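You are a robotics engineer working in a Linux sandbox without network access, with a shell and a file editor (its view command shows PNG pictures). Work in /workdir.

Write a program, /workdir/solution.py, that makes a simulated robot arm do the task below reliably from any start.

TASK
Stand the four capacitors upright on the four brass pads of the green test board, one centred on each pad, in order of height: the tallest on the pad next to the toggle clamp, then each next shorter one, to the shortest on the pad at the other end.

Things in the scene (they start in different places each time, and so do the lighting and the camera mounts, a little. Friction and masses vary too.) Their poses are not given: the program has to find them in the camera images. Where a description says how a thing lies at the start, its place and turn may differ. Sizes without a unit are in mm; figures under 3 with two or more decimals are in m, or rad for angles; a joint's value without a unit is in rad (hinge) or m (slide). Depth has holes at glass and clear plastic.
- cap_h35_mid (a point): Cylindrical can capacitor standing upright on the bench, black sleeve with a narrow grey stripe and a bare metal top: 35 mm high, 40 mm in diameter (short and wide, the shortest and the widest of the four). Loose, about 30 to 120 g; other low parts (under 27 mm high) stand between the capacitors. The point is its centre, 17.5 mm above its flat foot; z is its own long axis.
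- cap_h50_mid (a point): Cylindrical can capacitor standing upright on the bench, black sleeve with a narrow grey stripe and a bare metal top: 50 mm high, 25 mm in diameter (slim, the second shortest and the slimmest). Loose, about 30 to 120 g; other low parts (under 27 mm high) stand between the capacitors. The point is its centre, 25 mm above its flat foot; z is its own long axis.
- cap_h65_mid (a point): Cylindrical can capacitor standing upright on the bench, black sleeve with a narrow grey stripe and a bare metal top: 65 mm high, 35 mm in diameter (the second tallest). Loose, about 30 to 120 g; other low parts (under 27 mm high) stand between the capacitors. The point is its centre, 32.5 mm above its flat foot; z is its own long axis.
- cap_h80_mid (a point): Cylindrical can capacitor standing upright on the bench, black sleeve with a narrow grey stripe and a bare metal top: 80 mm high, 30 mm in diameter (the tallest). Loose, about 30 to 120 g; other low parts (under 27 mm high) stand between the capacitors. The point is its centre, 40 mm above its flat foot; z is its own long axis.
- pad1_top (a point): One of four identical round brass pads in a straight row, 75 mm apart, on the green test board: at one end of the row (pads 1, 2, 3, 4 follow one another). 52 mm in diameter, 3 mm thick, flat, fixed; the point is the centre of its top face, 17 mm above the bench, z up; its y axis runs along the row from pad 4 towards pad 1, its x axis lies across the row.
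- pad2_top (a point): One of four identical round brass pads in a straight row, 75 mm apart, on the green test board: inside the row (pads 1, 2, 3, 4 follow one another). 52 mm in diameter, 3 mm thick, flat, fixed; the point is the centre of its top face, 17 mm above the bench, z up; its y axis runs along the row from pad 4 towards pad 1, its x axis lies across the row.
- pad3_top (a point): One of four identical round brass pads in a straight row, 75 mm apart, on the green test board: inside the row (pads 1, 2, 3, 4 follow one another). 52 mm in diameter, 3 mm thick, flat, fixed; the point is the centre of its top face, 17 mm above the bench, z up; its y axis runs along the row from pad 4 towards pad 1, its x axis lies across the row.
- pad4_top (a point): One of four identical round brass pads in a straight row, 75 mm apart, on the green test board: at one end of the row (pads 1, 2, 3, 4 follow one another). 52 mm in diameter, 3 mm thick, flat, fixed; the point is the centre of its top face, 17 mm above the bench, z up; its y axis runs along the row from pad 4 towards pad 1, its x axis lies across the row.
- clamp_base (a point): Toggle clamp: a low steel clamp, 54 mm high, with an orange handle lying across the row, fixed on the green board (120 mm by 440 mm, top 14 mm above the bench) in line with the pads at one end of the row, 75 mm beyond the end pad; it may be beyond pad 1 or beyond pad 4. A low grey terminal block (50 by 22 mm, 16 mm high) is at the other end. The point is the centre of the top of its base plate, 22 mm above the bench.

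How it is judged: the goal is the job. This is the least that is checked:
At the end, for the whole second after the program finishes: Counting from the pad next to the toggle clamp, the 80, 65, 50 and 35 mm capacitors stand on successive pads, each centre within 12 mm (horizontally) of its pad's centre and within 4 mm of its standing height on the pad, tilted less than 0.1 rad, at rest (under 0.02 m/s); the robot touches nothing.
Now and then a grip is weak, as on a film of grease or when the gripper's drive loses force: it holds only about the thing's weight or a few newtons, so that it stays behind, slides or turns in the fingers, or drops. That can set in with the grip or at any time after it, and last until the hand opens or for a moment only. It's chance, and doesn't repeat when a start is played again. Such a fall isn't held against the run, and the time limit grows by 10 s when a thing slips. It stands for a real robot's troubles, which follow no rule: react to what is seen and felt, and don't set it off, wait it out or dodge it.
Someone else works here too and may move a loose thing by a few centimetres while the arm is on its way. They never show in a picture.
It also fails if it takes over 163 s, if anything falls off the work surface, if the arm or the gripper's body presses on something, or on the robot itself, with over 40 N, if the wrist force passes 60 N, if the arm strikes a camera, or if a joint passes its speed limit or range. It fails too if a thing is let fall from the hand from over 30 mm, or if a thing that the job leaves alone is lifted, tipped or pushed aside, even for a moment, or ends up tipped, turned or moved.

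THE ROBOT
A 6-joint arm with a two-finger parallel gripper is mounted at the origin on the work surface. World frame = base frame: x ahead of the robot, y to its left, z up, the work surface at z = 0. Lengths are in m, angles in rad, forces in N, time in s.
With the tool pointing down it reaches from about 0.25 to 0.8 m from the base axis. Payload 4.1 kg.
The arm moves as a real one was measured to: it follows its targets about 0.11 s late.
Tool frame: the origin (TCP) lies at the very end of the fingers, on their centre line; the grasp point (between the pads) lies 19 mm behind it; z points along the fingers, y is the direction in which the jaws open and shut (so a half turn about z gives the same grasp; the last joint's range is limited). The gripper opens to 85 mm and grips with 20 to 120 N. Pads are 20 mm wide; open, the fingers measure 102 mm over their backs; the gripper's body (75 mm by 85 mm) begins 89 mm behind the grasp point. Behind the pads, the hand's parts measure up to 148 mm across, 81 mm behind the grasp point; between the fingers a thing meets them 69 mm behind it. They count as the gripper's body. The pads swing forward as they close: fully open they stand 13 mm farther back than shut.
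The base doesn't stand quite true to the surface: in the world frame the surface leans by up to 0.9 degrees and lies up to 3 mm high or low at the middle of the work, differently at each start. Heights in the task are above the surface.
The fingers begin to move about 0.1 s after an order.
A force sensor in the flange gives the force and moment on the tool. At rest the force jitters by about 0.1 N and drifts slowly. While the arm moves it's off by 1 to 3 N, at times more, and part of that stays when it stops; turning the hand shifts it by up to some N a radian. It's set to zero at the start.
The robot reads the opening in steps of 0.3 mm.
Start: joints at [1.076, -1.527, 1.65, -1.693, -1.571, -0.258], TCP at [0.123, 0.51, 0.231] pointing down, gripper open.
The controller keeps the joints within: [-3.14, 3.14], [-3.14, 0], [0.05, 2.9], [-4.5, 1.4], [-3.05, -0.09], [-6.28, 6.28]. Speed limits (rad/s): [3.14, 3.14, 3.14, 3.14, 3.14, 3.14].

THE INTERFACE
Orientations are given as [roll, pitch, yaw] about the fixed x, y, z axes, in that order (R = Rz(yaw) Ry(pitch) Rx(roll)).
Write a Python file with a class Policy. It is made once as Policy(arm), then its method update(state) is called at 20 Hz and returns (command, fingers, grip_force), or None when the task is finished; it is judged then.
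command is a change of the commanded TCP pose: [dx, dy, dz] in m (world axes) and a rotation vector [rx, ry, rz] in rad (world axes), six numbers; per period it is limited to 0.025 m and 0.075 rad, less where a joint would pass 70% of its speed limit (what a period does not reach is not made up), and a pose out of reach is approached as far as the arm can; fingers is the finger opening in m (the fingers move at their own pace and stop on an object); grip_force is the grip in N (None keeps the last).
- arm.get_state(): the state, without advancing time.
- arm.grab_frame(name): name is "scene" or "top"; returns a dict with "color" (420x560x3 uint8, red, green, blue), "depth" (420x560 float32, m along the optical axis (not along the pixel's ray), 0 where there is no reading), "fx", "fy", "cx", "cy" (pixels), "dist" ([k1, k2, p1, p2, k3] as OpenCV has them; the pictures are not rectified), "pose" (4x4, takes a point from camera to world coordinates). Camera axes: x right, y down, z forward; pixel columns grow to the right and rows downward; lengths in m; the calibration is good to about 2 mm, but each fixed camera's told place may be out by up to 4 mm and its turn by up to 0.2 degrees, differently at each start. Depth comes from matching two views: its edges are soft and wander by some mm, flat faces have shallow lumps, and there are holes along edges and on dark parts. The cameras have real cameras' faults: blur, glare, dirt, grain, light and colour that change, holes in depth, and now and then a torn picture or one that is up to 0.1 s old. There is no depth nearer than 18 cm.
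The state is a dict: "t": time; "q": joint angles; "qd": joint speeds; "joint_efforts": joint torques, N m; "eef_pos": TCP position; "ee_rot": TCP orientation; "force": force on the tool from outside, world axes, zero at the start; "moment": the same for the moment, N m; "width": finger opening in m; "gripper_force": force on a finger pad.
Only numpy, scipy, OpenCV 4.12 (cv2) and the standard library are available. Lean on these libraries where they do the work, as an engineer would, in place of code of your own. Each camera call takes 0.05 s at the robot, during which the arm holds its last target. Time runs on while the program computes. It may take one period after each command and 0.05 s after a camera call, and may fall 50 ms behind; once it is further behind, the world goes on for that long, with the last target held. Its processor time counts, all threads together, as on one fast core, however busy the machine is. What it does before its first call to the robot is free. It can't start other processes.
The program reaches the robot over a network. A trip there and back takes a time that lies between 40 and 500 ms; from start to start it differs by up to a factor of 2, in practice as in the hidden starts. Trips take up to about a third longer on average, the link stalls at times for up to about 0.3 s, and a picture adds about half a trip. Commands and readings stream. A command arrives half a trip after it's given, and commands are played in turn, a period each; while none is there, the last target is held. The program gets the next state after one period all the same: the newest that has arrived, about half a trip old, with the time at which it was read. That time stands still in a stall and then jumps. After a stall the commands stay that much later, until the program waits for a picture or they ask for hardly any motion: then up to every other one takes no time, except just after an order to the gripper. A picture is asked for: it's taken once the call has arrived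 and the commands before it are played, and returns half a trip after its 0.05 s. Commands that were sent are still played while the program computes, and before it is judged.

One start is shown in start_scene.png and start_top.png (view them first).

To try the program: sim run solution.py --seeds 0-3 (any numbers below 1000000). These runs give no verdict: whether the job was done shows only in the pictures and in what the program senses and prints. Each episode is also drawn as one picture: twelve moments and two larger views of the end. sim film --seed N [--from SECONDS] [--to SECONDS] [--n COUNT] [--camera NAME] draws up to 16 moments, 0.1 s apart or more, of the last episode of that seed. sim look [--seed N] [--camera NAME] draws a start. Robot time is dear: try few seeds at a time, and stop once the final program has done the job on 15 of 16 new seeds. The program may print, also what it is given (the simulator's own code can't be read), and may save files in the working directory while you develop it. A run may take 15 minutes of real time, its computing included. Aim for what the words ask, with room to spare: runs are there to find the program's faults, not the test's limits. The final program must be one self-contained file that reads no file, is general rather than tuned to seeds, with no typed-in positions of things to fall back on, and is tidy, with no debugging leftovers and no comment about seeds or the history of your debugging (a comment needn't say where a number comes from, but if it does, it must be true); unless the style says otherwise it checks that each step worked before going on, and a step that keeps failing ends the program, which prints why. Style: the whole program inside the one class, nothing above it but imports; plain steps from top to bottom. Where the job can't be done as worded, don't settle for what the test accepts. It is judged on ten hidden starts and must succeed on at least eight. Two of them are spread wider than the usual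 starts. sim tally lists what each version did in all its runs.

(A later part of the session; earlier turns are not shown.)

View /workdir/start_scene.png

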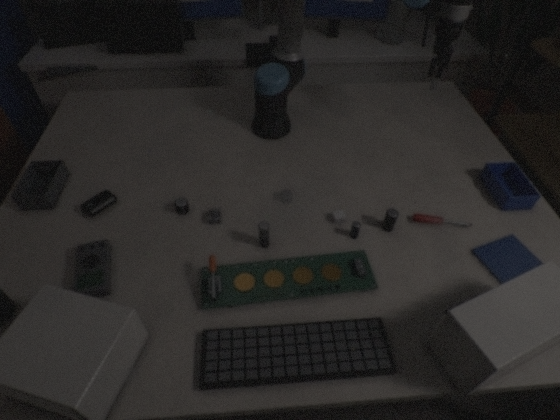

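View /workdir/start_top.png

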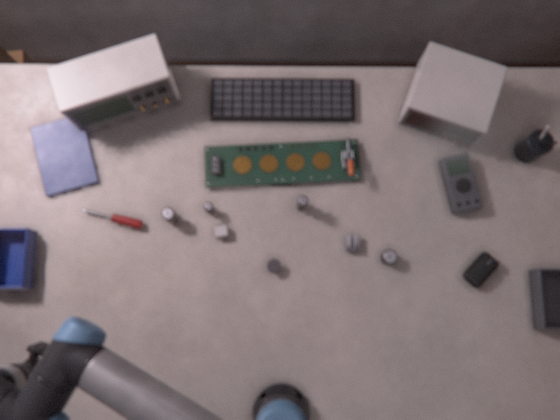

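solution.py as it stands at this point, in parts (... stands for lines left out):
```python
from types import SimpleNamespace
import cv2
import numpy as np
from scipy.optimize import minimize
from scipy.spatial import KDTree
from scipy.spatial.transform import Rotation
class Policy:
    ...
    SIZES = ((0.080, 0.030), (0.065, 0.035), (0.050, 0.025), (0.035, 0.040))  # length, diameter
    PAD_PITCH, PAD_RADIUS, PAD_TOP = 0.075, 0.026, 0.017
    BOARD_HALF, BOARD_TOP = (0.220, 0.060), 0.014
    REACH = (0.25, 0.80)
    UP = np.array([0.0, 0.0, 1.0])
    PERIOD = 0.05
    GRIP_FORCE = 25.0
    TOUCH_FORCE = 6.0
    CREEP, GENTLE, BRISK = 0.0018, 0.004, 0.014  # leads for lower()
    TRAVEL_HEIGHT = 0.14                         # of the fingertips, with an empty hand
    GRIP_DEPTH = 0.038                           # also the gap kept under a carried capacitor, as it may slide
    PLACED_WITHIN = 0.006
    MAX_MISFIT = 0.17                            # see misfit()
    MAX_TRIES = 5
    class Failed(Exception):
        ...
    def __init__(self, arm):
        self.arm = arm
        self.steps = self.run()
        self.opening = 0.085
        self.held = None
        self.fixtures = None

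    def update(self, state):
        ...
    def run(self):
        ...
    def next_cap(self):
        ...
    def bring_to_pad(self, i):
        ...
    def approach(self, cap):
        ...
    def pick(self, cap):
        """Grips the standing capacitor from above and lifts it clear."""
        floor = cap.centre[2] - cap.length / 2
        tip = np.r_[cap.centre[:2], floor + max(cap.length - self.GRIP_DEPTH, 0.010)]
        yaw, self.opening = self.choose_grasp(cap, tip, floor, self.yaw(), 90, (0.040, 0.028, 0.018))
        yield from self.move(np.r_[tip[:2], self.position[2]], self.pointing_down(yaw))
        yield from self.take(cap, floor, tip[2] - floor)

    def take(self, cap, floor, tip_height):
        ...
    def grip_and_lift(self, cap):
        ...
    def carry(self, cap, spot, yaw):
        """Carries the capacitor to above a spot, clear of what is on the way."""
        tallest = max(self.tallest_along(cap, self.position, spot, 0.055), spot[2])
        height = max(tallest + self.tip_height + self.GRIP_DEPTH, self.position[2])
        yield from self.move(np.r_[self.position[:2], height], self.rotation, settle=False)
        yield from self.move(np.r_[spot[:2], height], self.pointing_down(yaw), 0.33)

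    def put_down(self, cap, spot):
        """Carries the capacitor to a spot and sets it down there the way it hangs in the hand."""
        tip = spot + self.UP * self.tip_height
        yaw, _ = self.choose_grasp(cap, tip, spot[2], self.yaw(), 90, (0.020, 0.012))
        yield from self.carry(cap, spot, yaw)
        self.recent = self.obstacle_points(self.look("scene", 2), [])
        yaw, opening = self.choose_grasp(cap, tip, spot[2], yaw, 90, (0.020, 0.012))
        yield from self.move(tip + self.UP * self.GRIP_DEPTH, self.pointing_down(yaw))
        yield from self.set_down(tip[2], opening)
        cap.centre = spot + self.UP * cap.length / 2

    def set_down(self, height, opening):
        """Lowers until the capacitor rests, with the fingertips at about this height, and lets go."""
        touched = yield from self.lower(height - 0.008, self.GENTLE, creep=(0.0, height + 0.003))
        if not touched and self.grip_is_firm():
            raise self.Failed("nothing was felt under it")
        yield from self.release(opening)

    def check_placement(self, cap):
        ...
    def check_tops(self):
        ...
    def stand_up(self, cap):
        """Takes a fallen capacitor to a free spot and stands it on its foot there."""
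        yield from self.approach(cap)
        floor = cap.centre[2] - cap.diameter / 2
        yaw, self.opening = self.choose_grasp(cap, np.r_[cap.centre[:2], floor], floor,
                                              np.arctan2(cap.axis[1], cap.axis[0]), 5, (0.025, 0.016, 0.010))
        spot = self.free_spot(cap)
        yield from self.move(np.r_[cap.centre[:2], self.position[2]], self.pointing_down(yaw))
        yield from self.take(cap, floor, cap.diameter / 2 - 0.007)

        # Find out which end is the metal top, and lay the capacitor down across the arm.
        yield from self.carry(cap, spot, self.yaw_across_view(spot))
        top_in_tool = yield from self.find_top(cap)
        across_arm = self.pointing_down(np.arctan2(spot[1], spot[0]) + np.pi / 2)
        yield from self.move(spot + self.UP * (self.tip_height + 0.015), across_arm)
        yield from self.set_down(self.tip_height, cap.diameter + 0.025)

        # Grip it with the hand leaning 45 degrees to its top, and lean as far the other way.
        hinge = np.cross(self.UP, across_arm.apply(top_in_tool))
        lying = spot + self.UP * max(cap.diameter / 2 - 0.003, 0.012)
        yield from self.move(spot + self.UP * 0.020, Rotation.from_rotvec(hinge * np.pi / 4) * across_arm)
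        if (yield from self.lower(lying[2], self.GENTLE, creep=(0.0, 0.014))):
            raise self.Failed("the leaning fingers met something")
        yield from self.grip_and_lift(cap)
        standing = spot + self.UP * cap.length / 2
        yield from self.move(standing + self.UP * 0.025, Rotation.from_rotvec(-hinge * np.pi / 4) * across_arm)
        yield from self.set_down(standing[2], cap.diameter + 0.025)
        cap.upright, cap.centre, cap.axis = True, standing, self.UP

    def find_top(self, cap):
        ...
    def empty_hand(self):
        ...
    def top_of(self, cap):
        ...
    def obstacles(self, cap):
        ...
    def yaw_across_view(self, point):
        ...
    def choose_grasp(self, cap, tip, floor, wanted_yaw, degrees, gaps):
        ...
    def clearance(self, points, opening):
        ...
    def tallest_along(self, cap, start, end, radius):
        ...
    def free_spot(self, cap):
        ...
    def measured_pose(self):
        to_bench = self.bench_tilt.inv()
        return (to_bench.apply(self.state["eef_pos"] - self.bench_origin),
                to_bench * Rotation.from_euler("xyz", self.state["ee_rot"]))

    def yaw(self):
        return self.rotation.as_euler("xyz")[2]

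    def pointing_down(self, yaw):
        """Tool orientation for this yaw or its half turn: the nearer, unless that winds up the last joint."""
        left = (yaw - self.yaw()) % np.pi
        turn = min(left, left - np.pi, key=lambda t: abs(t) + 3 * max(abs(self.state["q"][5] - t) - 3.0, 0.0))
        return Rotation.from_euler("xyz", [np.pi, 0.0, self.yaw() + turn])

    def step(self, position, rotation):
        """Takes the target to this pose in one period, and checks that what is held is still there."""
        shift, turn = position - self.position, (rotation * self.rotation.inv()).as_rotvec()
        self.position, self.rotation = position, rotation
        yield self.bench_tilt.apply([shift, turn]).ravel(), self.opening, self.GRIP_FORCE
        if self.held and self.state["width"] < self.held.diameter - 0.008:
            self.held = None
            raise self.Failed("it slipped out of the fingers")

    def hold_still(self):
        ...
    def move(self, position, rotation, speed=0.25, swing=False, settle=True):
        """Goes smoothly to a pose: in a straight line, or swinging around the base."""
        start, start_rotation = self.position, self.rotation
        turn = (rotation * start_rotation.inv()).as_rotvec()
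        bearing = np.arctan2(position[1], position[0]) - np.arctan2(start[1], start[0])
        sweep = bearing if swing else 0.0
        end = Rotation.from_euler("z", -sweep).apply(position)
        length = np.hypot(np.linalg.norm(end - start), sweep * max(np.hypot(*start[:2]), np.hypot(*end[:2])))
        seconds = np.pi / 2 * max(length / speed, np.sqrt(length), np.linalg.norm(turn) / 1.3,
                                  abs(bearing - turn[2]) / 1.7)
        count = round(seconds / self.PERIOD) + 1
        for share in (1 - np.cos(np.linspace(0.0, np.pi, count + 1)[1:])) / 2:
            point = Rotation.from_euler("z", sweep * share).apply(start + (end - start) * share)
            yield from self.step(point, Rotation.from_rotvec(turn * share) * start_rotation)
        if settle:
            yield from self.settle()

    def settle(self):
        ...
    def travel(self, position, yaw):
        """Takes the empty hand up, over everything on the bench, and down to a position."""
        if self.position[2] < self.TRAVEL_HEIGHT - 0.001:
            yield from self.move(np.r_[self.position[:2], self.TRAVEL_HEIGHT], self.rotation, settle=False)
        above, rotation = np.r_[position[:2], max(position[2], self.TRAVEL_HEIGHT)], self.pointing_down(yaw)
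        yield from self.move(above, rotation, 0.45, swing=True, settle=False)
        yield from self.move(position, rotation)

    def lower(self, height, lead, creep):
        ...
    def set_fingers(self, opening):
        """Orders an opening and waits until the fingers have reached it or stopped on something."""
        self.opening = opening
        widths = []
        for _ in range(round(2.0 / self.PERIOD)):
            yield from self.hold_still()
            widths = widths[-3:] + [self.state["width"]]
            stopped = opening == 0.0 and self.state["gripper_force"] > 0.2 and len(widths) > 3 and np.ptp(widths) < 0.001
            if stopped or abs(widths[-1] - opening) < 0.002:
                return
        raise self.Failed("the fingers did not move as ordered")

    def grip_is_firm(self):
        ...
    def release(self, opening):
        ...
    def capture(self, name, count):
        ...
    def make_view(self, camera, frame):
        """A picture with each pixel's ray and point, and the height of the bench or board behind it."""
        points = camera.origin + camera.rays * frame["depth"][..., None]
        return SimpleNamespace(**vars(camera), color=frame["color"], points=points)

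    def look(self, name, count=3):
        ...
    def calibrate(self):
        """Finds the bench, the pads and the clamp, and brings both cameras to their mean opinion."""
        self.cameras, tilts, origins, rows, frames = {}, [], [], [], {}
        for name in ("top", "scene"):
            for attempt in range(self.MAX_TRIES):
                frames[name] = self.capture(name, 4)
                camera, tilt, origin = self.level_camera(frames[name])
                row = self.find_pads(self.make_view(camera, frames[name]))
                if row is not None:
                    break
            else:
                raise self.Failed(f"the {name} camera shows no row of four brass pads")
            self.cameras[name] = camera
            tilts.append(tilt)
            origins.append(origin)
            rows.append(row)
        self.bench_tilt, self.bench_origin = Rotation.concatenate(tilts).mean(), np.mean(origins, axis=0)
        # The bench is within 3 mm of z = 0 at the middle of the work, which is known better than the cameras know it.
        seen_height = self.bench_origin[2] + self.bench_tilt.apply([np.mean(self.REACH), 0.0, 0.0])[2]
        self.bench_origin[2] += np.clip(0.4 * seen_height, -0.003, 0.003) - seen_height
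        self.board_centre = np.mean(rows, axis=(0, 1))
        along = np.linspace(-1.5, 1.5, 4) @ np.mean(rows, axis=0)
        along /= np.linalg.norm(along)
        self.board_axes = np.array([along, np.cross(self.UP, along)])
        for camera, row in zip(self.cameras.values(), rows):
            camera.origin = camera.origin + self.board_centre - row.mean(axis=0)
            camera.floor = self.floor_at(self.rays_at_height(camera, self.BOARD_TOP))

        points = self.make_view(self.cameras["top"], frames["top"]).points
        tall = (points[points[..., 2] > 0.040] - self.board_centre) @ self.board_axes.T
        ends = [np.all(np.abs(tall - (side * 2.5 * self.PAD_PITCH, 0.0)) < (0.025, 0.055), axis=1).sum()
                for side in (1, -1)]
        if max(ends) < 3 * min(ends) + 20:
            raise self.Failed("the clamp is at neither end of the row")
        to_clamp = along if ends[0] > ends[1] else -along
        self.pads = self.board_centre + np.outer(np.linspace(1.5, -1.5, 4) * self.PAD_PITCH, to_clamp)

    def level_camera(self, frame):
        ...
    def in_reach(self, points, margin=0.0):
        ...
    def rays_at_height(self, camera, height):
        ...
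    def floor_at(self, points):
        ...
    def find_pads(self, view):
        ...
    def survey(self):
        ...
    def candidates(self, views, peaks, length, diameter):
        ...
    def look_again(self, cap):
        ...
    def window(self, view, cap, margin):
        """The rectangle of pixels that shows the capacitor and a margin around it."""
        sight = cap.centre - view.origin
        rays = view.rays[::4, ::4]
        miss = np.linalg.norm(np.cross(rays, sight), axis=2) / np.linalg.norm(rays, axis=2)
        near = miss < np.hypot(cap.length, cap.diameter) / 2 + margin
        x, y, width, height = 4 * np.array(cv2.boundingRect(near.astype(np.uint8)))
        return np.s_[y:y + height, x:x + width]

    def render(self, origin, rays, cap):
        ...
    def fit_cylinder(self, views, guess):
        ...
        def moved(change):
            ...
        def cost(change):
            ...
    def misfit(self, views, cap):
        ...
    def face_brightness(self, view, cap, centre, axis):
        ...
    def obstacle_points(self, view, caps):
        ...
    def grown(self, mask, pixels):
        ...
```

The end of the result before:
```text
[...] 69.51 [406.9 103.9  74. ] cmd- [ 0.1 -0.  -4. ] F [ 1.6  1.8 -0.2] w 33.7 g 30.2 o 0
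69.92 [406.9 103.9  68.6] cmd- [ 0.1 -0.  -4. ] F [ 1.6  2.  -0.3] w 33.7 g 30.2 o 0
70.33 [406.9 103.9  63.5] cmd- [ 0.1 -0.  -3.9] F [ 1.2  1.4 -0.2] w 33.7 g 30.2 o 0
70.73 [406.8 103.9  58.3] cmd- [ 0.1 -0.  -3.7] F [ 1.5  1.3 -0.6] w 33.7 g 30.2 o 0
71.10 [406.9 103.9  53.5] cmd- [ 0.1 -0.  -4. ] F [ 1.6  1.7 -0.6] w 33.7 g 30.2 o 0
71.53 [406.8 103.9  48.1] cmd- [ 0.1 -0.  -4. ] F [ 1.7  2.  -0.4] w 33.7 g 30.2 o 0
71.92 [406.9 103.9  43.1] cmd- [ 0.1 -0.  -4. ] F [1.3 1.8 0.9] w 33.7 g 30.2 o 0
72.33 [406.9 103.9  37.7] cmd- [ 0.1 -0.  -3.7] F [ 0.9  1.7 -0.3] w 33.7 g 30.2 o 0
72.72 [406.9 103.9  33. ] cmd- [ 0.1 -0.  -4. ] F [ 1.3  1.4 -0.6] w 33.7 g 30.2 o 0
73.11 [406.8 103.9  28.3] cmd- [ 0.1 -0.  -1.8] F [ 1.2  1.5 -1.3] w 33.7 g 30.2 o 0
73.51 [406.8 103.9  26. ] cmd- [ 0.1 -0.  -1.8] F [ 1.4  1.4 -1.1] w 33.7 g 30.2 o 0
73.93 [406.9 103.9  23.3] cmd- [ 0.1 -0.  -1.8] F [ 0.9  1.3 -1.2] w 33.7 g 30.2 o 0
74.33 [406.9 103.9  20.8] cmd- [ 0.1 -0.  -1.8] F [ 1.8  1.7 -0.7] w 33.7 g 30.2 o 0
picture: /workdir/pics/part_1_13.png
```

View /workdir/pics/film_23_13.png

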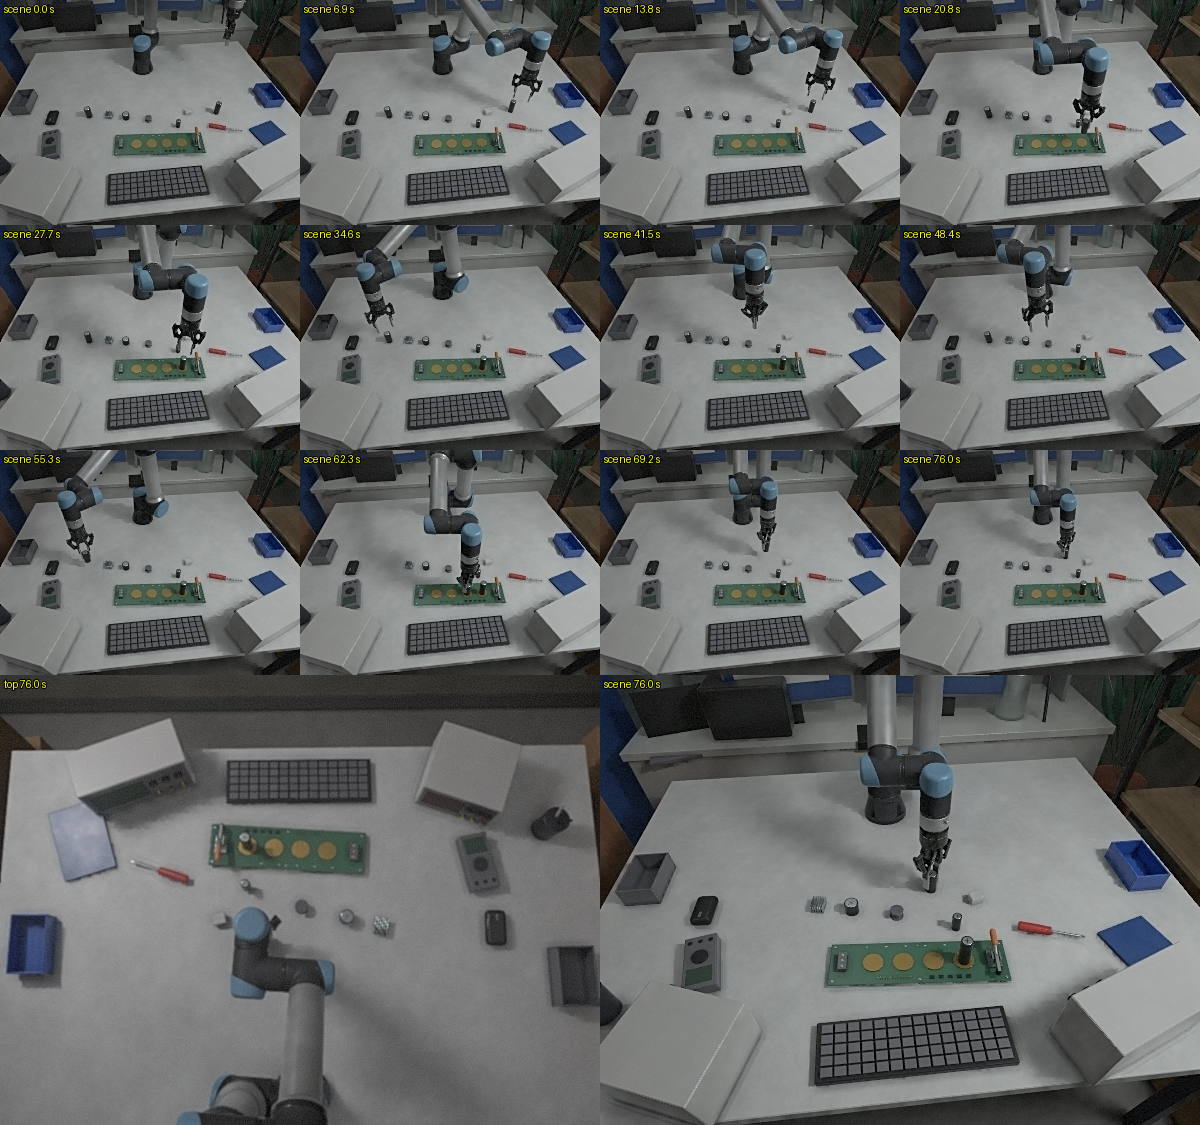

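```bash
cd /workdir; cat > edit6.py <<'E'
s=open('solution.py').read()
def rep(a,b):
    global s
    assert s.count(a)==1,a
    s=s.replace(a,b)
a=s.index('        """Lowers until the capacitor rests'); b=s.index("        yield from self.release(opening)\n\n    def check_pl")
s=s[:a]+'''        """Lowers until the capacitor rests, with the fingertips at about this height, and lets go.

        In a weak grip it slides up instead of being felt; the look that follows tells how it stands.
        """
        yield from self.lower(height - 0.005, self.GENTLE, creep=(0.0, height + 0.003))
'''+s[b:]
a=s.index('    def pointing_down'); b=s.index('    def step(')
s=s[:a]+'''    def bearing_to(self, position):
        """How far the base turns on the way to a position."""
        return np.arctan2(position[1], position[0]) - np.arctan2(self.position[1], self.position[0])

    def pointing_down(self, yaw, position, wrist_range=5.0):
        """Tool orientation for this yaw or its half turn: the nearer, unless it winds the last joint too far."""
        wrist = self.state["q"][5] + self.bearing_to(position)
        left = (yaw - self.yaw()) % np.pi
        turn = min(left, left - np.pi, key=lambda t: abs(t) + 10 * max(abs(wrist - t) - wrist_range, 0.0))
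        return Rotation.from_euler("xyz", [np.pi, 0.0, self.yaw() + turn])

'''+s[b:]
rep("bearing = np.arctan2(position[1], position[0]) - np.arctan2(start[1], start[0])","bearing = self.bearing_to(position)")
rep("self.position[2]], self.pointing_down(yaw))\n        yield from self.take(cap, floor, tip","self.position[2]], self.pointing_down(yaw, tip))\n        yield from self.take(cap, floor, tip")
rep("self.position[2]], self.pointing_down(yaw))","self.position[2]], self.pointing_down(yaw, cap.centre))")
rep("self.pointing_down(yaw), 0.33)","self.pointing_down(yaw, spot), 0.33)")
rep("self.GRIP_DEPTH, self.pointing_down(yaw))","self.GRIP_DEPTH, self.pointing_down(yaw, spot))")
rep("+ np.pi / 2)\n        yield from self.move(spot","+ np.pi / 2, spot)\n        yield from self.move(spot")
rep('''        above, rotation = np.r_[position[:2], max(position[2], self.TRAVEL_HEIGHT)], self.pointing_down(yaw)
''','''        above = np.r_[position[:2], max(position[2], self.TRAVEL_HEIGHT)]
        rotation = self.pointing_down(yaw, position, wrist_range=3.0)
''')
rep("near = miss < np.hypot(cap.length, cap.diameter) / 2 + margin","near = miss <= max(np.hypot(cap.length, cap.diameter) / 2 + margin, miss.min())")
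rep("        # The bench is within 3 mm of z = 0 at the middle of the work, which is known better than the cameras know it.\n","        # The bench lies within 3 mm of z = 0 at the middle of the work; the cameras are no surer than that.\n")
rep('''            stopped = opening == 0.0 and self.state["gripper_force"] > 0.2 and len(widths) > 3 and np.ptp(widths) < 0.001
            if stopped or abs''','''            pressing = opening == 0.0 and self.state["gripper_force"] > 0.2
            if (pressing and len(widths) > 3 and np.ptp(widths) < 0.001) or abs''')
rep('''"""A picture with each pixel's ray and point, and the height of the bench or board behind it."""''','''"""The camera with a picture's colours and each pixel's point."""''')
rep("        self.held = None\n        self.fixtures = None\n","        self.held = None      # the capacitor in the fingers\n        self.fixtures = None  # points on everything but the capacitors, as first seen\n")
open('solution.py','w').write(s)
E
python3 edit6.py; cat solution.py; awk 'length>120' solution.py
```

```text
from types import SimpleNamespace

import cv2
import numpy as np
from scipy.optimize import minimize
from scipy.spatial import KDTree
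from scipy.spatial.transform import Rotation


class Policy:
    """Stands four capacitors on the test board's pads, the tallest next to the clamp.

    All poses are in the bench frame: the world frame, levelled so that the bench is z = 0.
    The steps are generators that yield one command per period; run() is the whole job.
    """

    SIZES = ((0.080, 0.030), (0.065, 0.035), (0.050, 0.025), (0.035, 0.040))  # length, diameter
    PAD_PITCH, PAD_RADIUS, PAD_TOP = 0.075, 0.026, 0.017
    BOARD_HALF, BOARD_TOP = (0.220, 0.060), 0.014
    REACH = (0.25, 0.80)
    UP = np.array([0.0, 0.0, 1.0])

    PERIOD = 0.05
    GRIP_FORCE = 25.0
    TOUCH_FORCE = 6.0
    CREEP, GENTLE, BRISK = 0.0018, 0.004, 0.014  # leads for lower()
    TRAVEL_HEIGHT = 0.14                         # of the fingertips, with an empty hand
    GRIP_DEPTH = 0.038                           # also the gap kept under a carried capacitor, as it may slide
    PLACED_WITHIN = 0.006
    MAX_MISFIT = 0.17                            # see misfit()
    MAX_TRIES = 5

    class Failed(Exception):
        """A step did not work."""

    def __init__(self, arm):
        self.arm = arm
        self.steps = self.run()
        self.opening = 0.085
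        self.held = None      # the capacitor in the fingers
        self.fixtures = None  # points on everything but the capacitors, as first seen

    def update(self, state):
        self.state = state
        return next(self.steps, None)

    # ------------------------------------------------------------------ the job

    def run(self):
        try:
            self.calibrate()
            self.position, self.rotation = self.measured_pose()
            self.home = self.position
            tries = [0] * len(self.SIZES)
            self.survey()
            while (i := self.next_cap()) is not None:
                name = f"{self.SIZES[i][0] * 1000:.0f} mm capacitor"
                tries[i] += 1
                if tries[i] > self.MAX_TRIES:
                    raise self.Failed(f"the {name} is not on its pad after {self.MAX_TRIES} tries")
                try:
                    yield from self.bring_to_pad(i)
                    if self.next_cap() is not None:
                        continue
                except self.Failed as why:
                    print(f"The {name}, try {tries[i]}: {why}.")
                    yield from self.empty_hand()
                yield from self.travel(self.home, self.yaw())
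                self.survey()
            self.check_tops()
            print("Done: all four capacitors stand on their pads.")
        except self.Failed as why:
            print(f"Giving up: {why}.")

    def next_cap(self):
        """Which capacitor to move now: first any that is in the way on the board, then the tallest."""
        todo = [i for i, cap in enumerate(self.caps) if cap is None or not cap.upright
                or np.linalg.norm((cap.centre - self.pads[i])[:2]) > self.PLACED_WITHIN]
        seen = [i for i in todo if self.caps[i]]
        on_board = [i for i in seen if self.floor_at(self.caps[i].centre)]
        return (on_board + seen + todo + [None])[0]

    def bring_to_pad(self, i):
        cap = self.caps[i]
        if cap is None:
            raise self.Failed("it is not to be seen")
        if not cap.upright:
            yield from self.stand_up(cap)
        yield from self.approach(cap)
        yield from self.pick(cap)
        yield from self.put_down(cap, self.pads[i])
        yield from self.check_placement(cap)

    def approach(self, cap):
        """Hovers over the capacitor and looks again, following it if it has been moved."""
        for _ in range(self.MAX_TRIES):
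            self.opening = cap.diameter + 0.040
            height = max(self.tallest_along(cap, cap.centre, cap.centre, 0.09), self.top_of(cap)) + 0.020
            yield from self.travel(np.r_[cap.centre[:2], height], self.yaw_across_view(cap.centre))
            if np.linalg.norm(self.look_again(cap)) < 0.006:
                return
        raise self.Failed("it does not keep still")

    def pick(self, cap):
        """Grips the standing capacitor from above and lifts it clear."""
        floor = cap.centre[2] - cap.length / 2
        tip = np.r_[cap.centre[:2], floor + max(cap.length - self.GRIP_DEPTH, 0.010)]
        yaw, self.opening = self.choose_grasp(cap, tip, floor, self.yaw(), 90, (0.040, 0.028, 0.018))
        yield from self.move(np.r_[tip[:2], self.position[2]], self.pointing_down(yaw, tip))
        yield from self.take(cap, floor, tip[2] - floor)

    def take(self, cap, floor, tip_height):
        """Lowers the open fingers around the capacitor, slowly past its top, and grips and lifts it."""
        past_top = self.top_of(cap) - 0.013 * (self.opening / 0.085) ** 2  # open fingers stand farther back
        self.tip_height = tip_height
        if (yield from self.lower(floor + tip_height, self.BRISK, creep=(past_top - 0.003, past_top + 0.003))):
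            raise self.Failed("the fingers met something on the way down")
        yield from self.grip_and_lift(cap)

    def grip_and_lift(self, cap):
        """Closes the fingers and lifts; a grip that feels weak is put back and made anew."""
        height = self.position[2]
        for _ in range(self.MAX_TRIES):
            yield from self.set_fingers(0.0)
            if abs(self.state["width"] - cap.diameter) > 0.004:
                width = self.state["width"]
                yield from self.set_fingers(cap.diameter + 0.018)
                raise self.Failed(f"the fingers closed to {width * 1000:.0f} mm")
            self.held = cap
            if self.grip_is_firm():
                yield from self.move(self.position + self.UP * (self.GRIP_DEPTH + 0.008), self.rotation)
                if self.grip_is_firm():
                    return
                yield from self.lower(height, self.GENTLE, creep=(0.0, height + 0.004))
            print("The grip is weak: gripping again.")
            yield from self.release(cap.diameter + 0.014)
            yield from self.move(np.r_[self.position[:2], height], self.rotation)
        raise self.Failed("the grip stays weak")

    def carry(self, cap, spot, yaw):
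        """Carries the capacitor to above a spot, clear of what is on the way."""
        tallest = max(self.tallest_along(cap, self.position, spot, 0.055), spot[2])
        height = max(tallest + self.tip_height + self.GRIP_DEPTH, self.position[2])
        yield from self.move(np.r_[self.position[:2], height], self.rotation, settle=False)
        yield from self.move(np.r_[spot[:2], height], self.pointing_down(yaw, spot), 0.33)

    def put_down(self, cap, spot):
        """Carries the capacitor to a spot and sets it down there the way it hangs in the hand."""
        tip = spot + self.UP * self.tip_height
        yaw, _ = self.choose_grasp(cap, tip, spot[2], self.yaw(), 90, (0.020, 0.012))
        yield from self.carry(cap, spot, yaw)
        self.recent = self.obstacle_points(self.look("scene", 2), [])
        yaw, opening = self.choose_grasp(cap, tip, spot[2], yaw, 90, (0.020, 0.012))
        yield from self.move(tip + self.UP * self.GRIP_DEPTH, self.pointing_down(yaw, spot))
        yield from self.set_down(tip[2], opening)
        cap.centre = spot + self.UP * cap.length / 2

    def set_down(self, height, opening):
        """Lowers until the capacitor rests, with the fingertips at about this height, and lets go.

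        In a weak grip it slides up instead of being felt; the look that follows tells how it stands.
        """
        yield from self.lower(height - 0.005, self.GENTLE, creep=(0.0, height + 0.003))
        yield from self.release(opening)

    def check_placement(self, cap):
        """Looks at the capacitor just set down.

        The jaws centre it, so its offset in their direction is the cameras' error, which is taken out.
        """
        jaws = self.rotation.apply([0.0, 1.0, 0.0])
        yield from self.move(np.r_[self.position[:2], self.TRAVEL_HEIGHT], self.rotation)
        offset = self.look_again(cap)
        if np.linalg.norm(offset) < 0.012:
            error = 0.8 * (offset @ jaws) * jaws
            self.bench_origin, self.position = self.bench_origin - error, self.position + error

    def check_tops(self):
        """Each capacitor must show its metal top to the top camera, and not its black foot."""
        view = self.look("top", 2)
        bench = np.median(view.color[self.in_reach(view.points) & (np.abs(view.points[..., 2]) < 0.005)])
        for cap in self.caps:
            if self.face_brightness(view, cap, cap.centre + self.UP * cap.length / 2, self.UP) < 0.5 * bench:
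                raise self.Failed(f"the {cap.length * 1000:.0f} mm capacitor seems to stand upside down")

    def stand_up(self, cap):
        """Takes a fallen capacitor to a free spot and stands it on its foot there."""
        yield from self.approach(cap)
        floor = cap.centre[2] - cap.diameter / 2
        yaw, self.opening = self.choose_grasp(cap, np.r_[cap.centre[:2], floor], floor,
                                              np.arctan2(cap.axis[1], cap.axis[0]), 5, (0.025, 0.016, 0.010))
        spot = self.free_spot(cap)
        yield from self.move(np.r_[cap.centre[:2], self.position[2]], self.pointing_down(yaw, cap.centre))
        yield from self.take(cap, floor, cap.diameter / 2 - 0.007)

        # Find out which end is the metal top, and lay the capacitor down across the arm.
        yield from self.carry(cap, spot, self.yaw_across_view(spot))
        top_in_tool = yield from self.find_top(cap)
        across_arm = self.pointing_down(np.arctan2(spot[1], spot[0]) + np.pi / 2, spot)
        yield from self.move(spot + self.UP * (self.tip_height + 0.015), across_arm)
        yield from self.set_down(self.tip_height, cap.diameter + 0.025)

        # Grip it with the hand leaning 45 degrees to its top, and lean as far the other way.
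        hinge = np.cross(self.UP, across_arm.apply(top_in_tool))
        lying = spot + self.UP * max(cap.diameter / 2 - 0.003, 0.012)
        yield from self.move(spot + self.UP * 0.020, Rotation.from_rotvec(hinge * np.pi / 4) * across_arm)
        if (yield from self.lower(lying[2], self.GENTLE, creep=(0.0, 0.014))):
            raise self.Failed("the leaning fingers met something")
        yield from self.grip_and_lift(cap)
        standing = spot + self.UP * cap.length / 2
        yield from self.move(standing + self.UP * 0.025, Rotation.from_rotvec(-hinge * np.pi / 4) * across_arm)
        yield from self.set_down(standing[2], cap.diameter + 0.025)
        cap.upright, cap.centre, cap.axis = True, standing, self.UP

    def find_top(self, cap):
        """Shows both ends of the capacitor to the scene camera; returns the brighter, in tool axes."""
        ends = []
        for turn in (0.0, np.copysign(0.99 * np.pi, self.state["q"][5])):
            yield from self.move(self.position, Rotation.from_euler("z", turn) * self.rotation)
            view = self.look("scene", 2)
            centre = self.position + self.UP * (cap.diameter / 2 - self.tip_height)
            end = np.array([np.sign(self.rotation.inv().apply(view.origin - centre)[0]), 0.0, 0.0])
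            axis = self.rotation.apply(end)
            ends.append((self.face_brightness(view, cap, centre + axis * cap.length / 2, axis), end[0]))
        return np.array([max(ends)[1], 0.0, 0.0])

    def empty_hand(self):
        """After a failed step: puts down on a free spot whatever is still in the hand."""
        if self.held:
            try:
                spot = self.free_spot(self.held)
                yield from self.carry(self.held, spot, self.yaw())
                yield from self.set_down(self.tip_height, self.held.diameter + 0.020)
            except self.Failed:
                if self.held:
                    raise

    # ------------------------------------------------------------------ planning

    def top_of(self, cap):
        return cap.centre[2] + (cap.length if cap.upright else cap.diameter) / 2

    def obstacles(self, cap):
        """Points on everything but this capacitor."""
        points = [self.clutter, self.recent]
        for other in self.caps:
            if other and other is not cap:
                angle, along = (grid.ravel() for grid in np.meshgrid(np.linspace(0, 2 * np.pi, 24),
                                                                     np.linspace(-1, 1, 12)))
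                sleeve = np.c_[np.cos(angle) * other.diameter, np.sin(angle) * other.diameter, along * other.length]
                points.append(other.centre + Rotation.align_vectors([other.axis], [self.UP])[0].apply(sleeve / 2))
        return np.vstack(points)

    def yaw_across_view(self, point):
        """The yaw at which the scene camera looks in between the fingers."""
        sight = point - self.cameras["scene"].origin
        return np.arctan2(sight[1], sight[0])

    def choose_grasp(self, cap, tip, floor, wanted_yaw, degrees, gaps):
        """Yaw and opening that leave the hand room: as wide, and as near the wanted yaw, as can be."""
        points = self.obstacles(cap)
        points = points[(np.linalg.norm((points - tip)[:, :2], axis=1) < 0.12) & (points[:, 2] > floor + 0.008)]
        options = []
        for turn in np.radians(np.linspace(-degrees, degrees, 19)):
            local = Rotation.from_euler("z", -wanted_yaw - turn).apply(points - tip)
            for gap in gaps:
                room = self.clearance(local, cap.diameter + gap)
                if room > 0.002:
                    merit = min(room, 0.015) + 0.3 * gap - 0.002 * abs(turn)
                    options.append((merit, wanted_yaw + turn, cap.diameter + gap))
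        if not options:
            raise self.Failed("there is no room for the fingers")
        return max(options)[1:]

    def clearance(self, points, opening):
        """Sideways gap between the hand and points given from its tips, y along the jaws and z up."""
        gap = 0.05
        # Pads, linkage and body: where each begins above the tips, half its thickness and half its width.
        for start, half in ((0.0, (0.011, opening / 2 + 0.010)), (0.035, (0.019, opening / 2 + 0.025)),
                            (0.060, (0.020, 0.074)), (0.105, (0.040, 0.074))):
            outside = np.maximum(np.abs(points[points[:, 2] > start - 0.008, :2]) - half, 0.0)
            gap = np.linalg.norm(outside, axis=1).min(initial=gap)
        return gap

    def tallest_along(self, cap, start, end, radius):
        """Height of the tallest other thing within radius of the line from start to end."""
        points = self.obstacles(cap)
        line, offsets = (end - start)[:2], (points - start)[:, :2]
        share = np.clip(offsets @ line / (line @ line + 1e-9), 0.0, 1.0)
        near = np.linalg.norm(offsets - np.outer(share, line), axis=1) < radius
        return points[near, 2].max(initial=0.0)
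< truncated lines 292-403 >
            pressing = opening == 0.0 and self.state["gripper_force"] > 0.2
            if (pressing and len(widths) > 3 and np.ptp(widths) < 0.001) or abs(widths[-1] - opening) < 0.002:
                return
        raise self.Failed("the fingers did not move as ordered")

    def grip_is_firm(self):
        return self.state["gripper_force"] > self.GRIP_FORCE / 2

    def release(self, opening):
        self.held = None
        yield from self.set_fingers(opening)

    # ------------------------------------------------------------------ seeing

    def capture(self, name, count):
        """The first of count frames, with their mean colour and median depth (NaN where none has any)."""
        frames = [self.arm.grab_frame(name) for _ in range(count)]
        depths = np.sort([np.where(f["depth"] > 0, f["depth"], np.nan) for f in frames], axis=0)
        valid = np.isfinite(depths).sum(axis=0, keepdims=True)
        depth = np.take_along_axis(depths, np.vstack([(valid - 1) // 2, valid // 2]), axis=0).mean(axis=0)
        color = np.mean([f["color"] for f in frames], axis=0, dtype=np.float32)
        return dict(frames[0], depth=depth, color=color)

    def make_view(self, camera, frame):
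        """The camera with a picture's colours and each pixel's point."""
        points = camera.origin + camera.rays * frame["depth"][..., None]
        return SimpleNamespace(**vars(camera), color=frame["color"], points=points)

    def look(self, name, count=3):
        return self.make_view(self.cameras[name], self.capture(name, count))

    def calibrate(self):
        """Finds the bench, the pads and the clamp, and brings both cameras to their mean opinion."""
        self.cameras, tilts, origins, rows, frames = {}, [], [], [], {}
        for name in ("top", "scene"):
            for attempt in range(self.MAX_TRIES):
                frames[name] = self.capture(name, 4)
                camera, tilt, origin = self.level_camera(frames[name])
                row = self.find_pads(self.make_view(camera, frames[name]))
                if row is not None:
                    break
            else:
                raise self.Failed(f"the {name} camera shows no row of four brass pads")
            self.cameras[name] = camera
            tilts.append(tilt)
            origins.append(origin)
            rows.append(row)
        self.bench_tilt, self.bench_origin = Rotation.concatenate(tilts).mean(), np.mean(origins, axis=0)
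        # The bench lies within 3 mm of z = 0 at the middle of the work; the cameras are no surer than that.
        seen_height = self.bench_origin[2] + self.bench_tilt.apply([np.mean(self.REACH), 0.0, 0.0])[2]
        self.bench_origin[2] += np.clip(0.4 * seen_height, -0.003, 0.003) - seen_height
        self.board_centre = np.mean(rows, axis=(0, 1))
        along = np.linspace(-1.5, 1.5, 4) @ np.mean(rows, axis=0)
        along /= np.linalg.norm(along)
        self.board_axes = np.array([along, np.cross(self.UP, along)])
        for camera, row in zip(self.cameras.values(), rows):
            camera.origin = camera.origin + self.board_centre - row.mean(axis=0)
            camera.floor = self.floor_at(self.rays_at_height(camera, self.BOARD_TOP))

        points = self.make_view(self.cameras["top"], frames["top"]).points
        tall = (points[points[..., 2] > 0.040] - self.board_centre) @ self.board_axes.T
        ends = [np.all(np.abs(tall - (side * 2.5 * self.PAD_PITCH, 0.0)) < (0.025, 0.055), axis=1).sum()
                for side in (1, -1)]
        if max(ends) < 3 * min(ends) + 20:
            raise self.Failed("the clamp is at neither end of the row")
        to_clamp = along if ends[0] > ends[1] else -along
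        self.pads = self.board_centre + np.outer(np.linspace(1.5, -1.5, 4) * self.PAD_PITCH, to_clamp)

    def level_camera(self, frame):
        """The camera's rays over the bench as it sees it, and that bench's tilt and origin in the world."""
        rows, columns = frame["depth"].shape
        pixels = np.dstack(np.meshgrid(np.arange(columns), np.arange(rows))).astype(np.float32)
        matrix = np.array([[frame["fx"], 0, frame["cx"]], [0, frame["fy"], frame["cy"]], [0, 0, 1]])
        ideal = cv2.undistortPoints(pixels.reshape(-1, 1, 2), matrix, np.asarray(frame["dist"]))
        rays = cv2.convertPointsToHomogeneous(ideal).reshape(rows, columns, 3) @ frame["pose"][:3, :3].T
        eye = frame["pose"][:3, 3]

        points = (eye + rays * frame["depth"][..., None])[::2, ::2]
        points = points[self.in_reach(points) & (np.abs(points[..., 2]) < 0.03)]
        terms = np.c_[points[:, :2], np.ones(len(points))]
        plane = np.array([0.0, 0.0, np.median(points[:, 2])])
        for band in (0.015, 0.008, 0.005, 0.004, 0.004):
            flat = np.abs(terms @ plane - points[:, 2]) < band
            plane = np.linalg.lstsq(terms[flat], points[flat, 2], rcond=None)[0]
        tilt, origin = Rotation.from_rotvec([plane[1], -plane[0], 0.0]), self.UP * plane[2]
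        camera = SimpleNamespace(origin=tilt.inv().apply(eye - origin), rays=rays @ tilt.as_matrix())
        return camera, tilt, origin

    def in_reach(self, points, margin=0.0):
        radius = np.hypot(points[..., 0], points[..., 1])
        return (points[..., 0] > 0) & (radius > self.REACH[0] - margin) & (radius < self.REACH[1] + margin)

    def rays_at_height(self, camera, height):
        return camera.origin + camera.rays * ((height - camera.origin[2]) / camera.rays[..., 2:])

    def floor_at(self, points):
        on_board = np.all(np.abs((points - self.board_centre) @ self.board_axes.T) < self.BOARD_HALF, axis=-1)
        return on_board * self.BOARD_TOP

    def find_pads(self, view):
        """The centres of the four pads, from right to left, or None."""
        height = view.points[..., 2]
        color = view.color / np.median(view.color[self.in_reach(view.points) & (np.abs(height) < 0.005)], axis=0)
        color = cv2.GaussianBlur(color, (0, 0), 1.0)
        brass = (color[..., 0] - color[..., 2]) / (color.sum(axis=2) + 0.01)
        level = self.rays_at_height(view, self.PAD_TOP)
        low = ~(np.abs(height - self.PAD_TOP) > 0.010) & self.in_reach(level, 0.05)
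        for threshold in (0.12, 0.08, 0.16, 0.05):
            mask = ((brass > threshold) & low).astype(np.uint8)
            centres = []
            for outline in cv2.findContours(mask, cv2.RETR_EXTERNAL, cv2.CHAIN_APPROX_NONE)[0]:
                if len(outline) >= 20:
                    rim = level[outline[:, 0, 1], outline[:, 0, 0], :2].astype(np.float32)
                    centre, size, _ = cv2.fitEllipse(rim)
                    if np.allclose(size, 2 * self.PAD_RADIUS, atol=0.010):
                        centres.append([*centre, self.PAD_TOP])
            if len(centres) == 4:
                row = np.array(sorted(centres, key=lambda centre: centre[1]))
                steps = np.diff(row, axis=0)
                pitch = self.PAD_PITCH * steps.mean(axis=0) / np.linalg.norm(steps.mean(axis=0))
                if np.allclose(steps, pitch, atol=0.005):
                    return row
        return None

    def survey(self):
        """With the arm out of the way, finds the capacitors (None for one not seen) and all other things."""
        views = top, _ = self.look("top"), self.look("scene")
        height = cv2.medianBlur(np.nan_to_num(top.points[..., 2]).astype(np.float32), 3)
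        height = cv2.GaussianBlur(height, (0, 0), 1.2)
        is_peak = (height == cv2.dilate(height, np.ones((9, 9)))) & (height > 0.018) & self.in_reach(top.points, 0.03)
        peaks = np.c_[top.points[is_peak][:, :2], height[is_peak]]
        fits = [(i, fit) for i, size in enumerate(self.SIZES) for fit in self.candidates(views, peaks, *size)]
        self.caps = [None] * len(self.SIZES)
        for i, fit in sorted(fits, key=lambda pair: pair[1].misfit):
            taken = any(cap and np.linalg.norm((cap.centre - fit.centre)[:2]) < 0.024 for cap in self.caps)
            if self.caps[i] is None and not taken and fit.misfit < self.MAX_MISFIT:
                self.caps[i] = fit
        self.clutter = self.obstacle_points(top, [cap for cap in self.caps if cap])
        self.recent = np.empty((0, 3))
        if self.fixtures is None and all(self.caps):
            self.fixtures = KDTree(self.clutter)

    def candidates(self, views, peaks, length, diameter):
        """Fits of this size: standing at any peak, or else lying at one that was not there at first."""
        fits = []
        for peak in peaks:
            floor = self.floor_at(peak) and self.PAD_TOP
            if abs(peak[2] - floor - length) < 0.008:
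                fits.append(self.fit_cylinder(views, SimpleNamespace(
                    length=length, diameter=diameter, upright=True,
                    centre=np.r_[peak[:2], floor + length / 2], axis=self.UP)))
        if self.fixtures is not None and not any(fit.misfit < self.MAX_MISFIT / 2 for fit in fits):
            for peak in peaks[self.fixtures.query(peaks)[0] > 0.006]:
                if -0.008 < peak[2] - diameter < 0.025:
                    fits += [self.fit_cylinder(views, SimpleNamespace(
                        length=length, diameter=diameter, upright=False,
                        centre=peak - self.UP * diameter / 2, axis=np.array([np.cos(yaw), np.sin(yaw), 0.0])))
                        for yaw in np.radians([0, 60, 120])]
        return fits

    def look_again(self, cap):
        """Updates the capacitor and its surroundings from the scene camera; returns how far it was off."""
        view = self.look("scene")
        fit = self.fit_cylinder([view], cap)
        if fit.misfit > self.MAX_MISFIT:
            raise self.Failed("it is not where it should be")
        offset = fit.centre - cap.centre
        cap.centre, cap.axis = fit.centre, fit.axis
        self.recent = self.obstacle_points(view, [cap])
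        return offset

    def window(self, view, cap, margin):
        """The rectangle of pixels that shows the capacitor and a margin around it."""
        sight = cap.centre - view.origin
        rays = view.rays[::4, ::4]
        miss = np.linalg.norm(np.cross(rays, sight), axis=2) / np.linalg.norm(rays, axis=2)
        near = miss <= max(np.hypot(cap.length, cap.diameter) / 2 + margin, miss.min())
        x, y, width, height = 4 * np.array(cv2.boundingRect(near.astype(np.uint8)))
        return np.s_[y:y + height, x:x + width]

    def render(self, origin, rays, cap):
        """The height at which each ray meets the capacitor; NaN where it misses."""
        eye = origin - cap.centre
        eye_along, ray_along = eye @ cap.axis, rays @ cap.axis
        a = np.einsum("ijk,ijk->ij", rays, rays) - ray_along ** 2
        b = rays @ eye - ray_along * eye_along
        c = eye @ eye - eye_along ** 2 - cap.diameter ** 2 / 4
        with np.errstate(invalid="ignore", divide="ignore"):
            root = np.sqrt(b * b - a * c)
            middle, half = -eye_along / ray_along, cap.length / 2 / np.abs(ray_along)
            enter, leave = np.maximum((-b - root) / a, middle - half), np.minimum((-b + root) / a, middle + half)
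        return np.where(enter < leave, origin[2] + enter * rays[..., 2], np.nan)

    def fit_cylinder(self, views, guess):
        """Moves the guess until its rendered heights match those seen, and rates the match."""
        windows = [self.window(view, guess, 0.025) for view in views]
        steps = [0.006, 0.006] if guess.upright else [0.010, 0.010, 0.003, 0.4, 0.1]

        def moved(change):
            x, y, z, yaw, pitch = np.r_[change, np.zeros(5 - len(change))]
            turn = Rotation.from_rotvec(self.UP * yaw + np.cross(self.UP, guess.axis) * pitch)
            centre, axis = guess.centre + (x, y, z), turn.apply(guess.axis)
            if not guess.upright:
                centre[2] = max(centre[2], (guess.diameter + abs(axis[2]) * guess.length) / 2)
            return SimpleNamespace(**dict(vars(guess), centre=centre, axis=axis))

        def cost(change):
            cap, total = moved(change), 0.0
            for view, window in zip(views, windows):
                model = np.fmax(self.render(view.origin, view.rays[window], cap), view.floor[window])
                errors = view.points[window][..., 2] - cv2.GaussianBlur(model, (0, 0), 1.0)
                total += np.nansum(np.minimum(errors ** 2, 0.010 ** 2))
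            return total

        simplex = np.vstack([np.zeros(len(steps)), np.diag(steps)])
        cap = moved(minimize(cost, simplex[0], method="Nelder-Mead",
                             options=dict(initial_simplex=simplex, xatol=0.0003, fatol=np.inf, maxfev=160)).x)
        cap.misfit = self.misfit(views, cap)
        return cap

    def misfit(self, views, cap):
        """From 0 (exact) to 1: how ill the heights on and around the capacitor fit, edges being a pixel unsure."""
        errors, around = [], np.ones((3, 3))
        for view in views:
            window = self.window(view, cap, 0.02)
            hit = self.render(view.origin, view.rays[window], cap)
            model = cv2.GaussianBlur(np.fmax(hit, view.floor[window]), (0, 0), 0.7)
            seen = view.points[window][..., 2]
            error = seen - np.clip(seen, cv2.erode(model, around), cv2.dilate(model, around))
            errors.append(error[self.grown(np.isfinite(hit), 3) & np.isfinite(seen)])
        errors = np.concatenate(errors)
        return np.minimum((errors / 0.007) ** 2, 1.0).mean() if len(errors) > 50 else 1.0

    def face_brightness(self, view, cap, centre, axis):
        """Brightness of the middle of an end face."""
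        face = SimpleNamespace(length=0.001, diameter=0.6 * cap.diameter, centre=centre, axis=axis)
        return np.median(view.color[np.isfinite(self.render(view.origin, view.rays, face))])

    def obstacle_points(self, view, caps):
        """What the view shows above the bench, without these capacitors, the robot and blurred edges."""
        height = np.nan_to_num(view.points[..., 2]).astype(np.float32)
        smooth = cv2.medianBlur(height, 3)
        edge = cv2.morphologyEx(smooth, cv2.MORPH_GRADIENT, np.ones((3, 3))) > 0.025
        from_hand = np.linalg.norm(view.points[..., :2] - self.position[:2], axis=2)
        skip = (height > 0.125) | ((from_hand < 0.08) & (height > self.position[2] - 0.008))
        if self.held:
            skip |= (from_hand < self.held.diameter / 2 + 0.006) & (height > self.PAD_TOP + 0.008)
        for cap in caps:
            window = self.window(view, cap, 0.02)
            skip[window] |= np.isfinite(self.render(view.origin, view.rays[window], cap))
        keep = (smooth > 0.008) & (np.abs(height - smooth) < 0.006) & ~edge & ~self.grown(skip, 3)
        keep &= cv2.blur(keep.astype(np.float32), (3, 3)) > 0.4
        return np.c_[view.points[keep][:, :2], smooth[keep]]

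    def grown(self, mask, pixels):
        return cv2.dilate(mask.astype(np.uint8), np.ones((2 * pixels + 1,) * 2)) > 0
```

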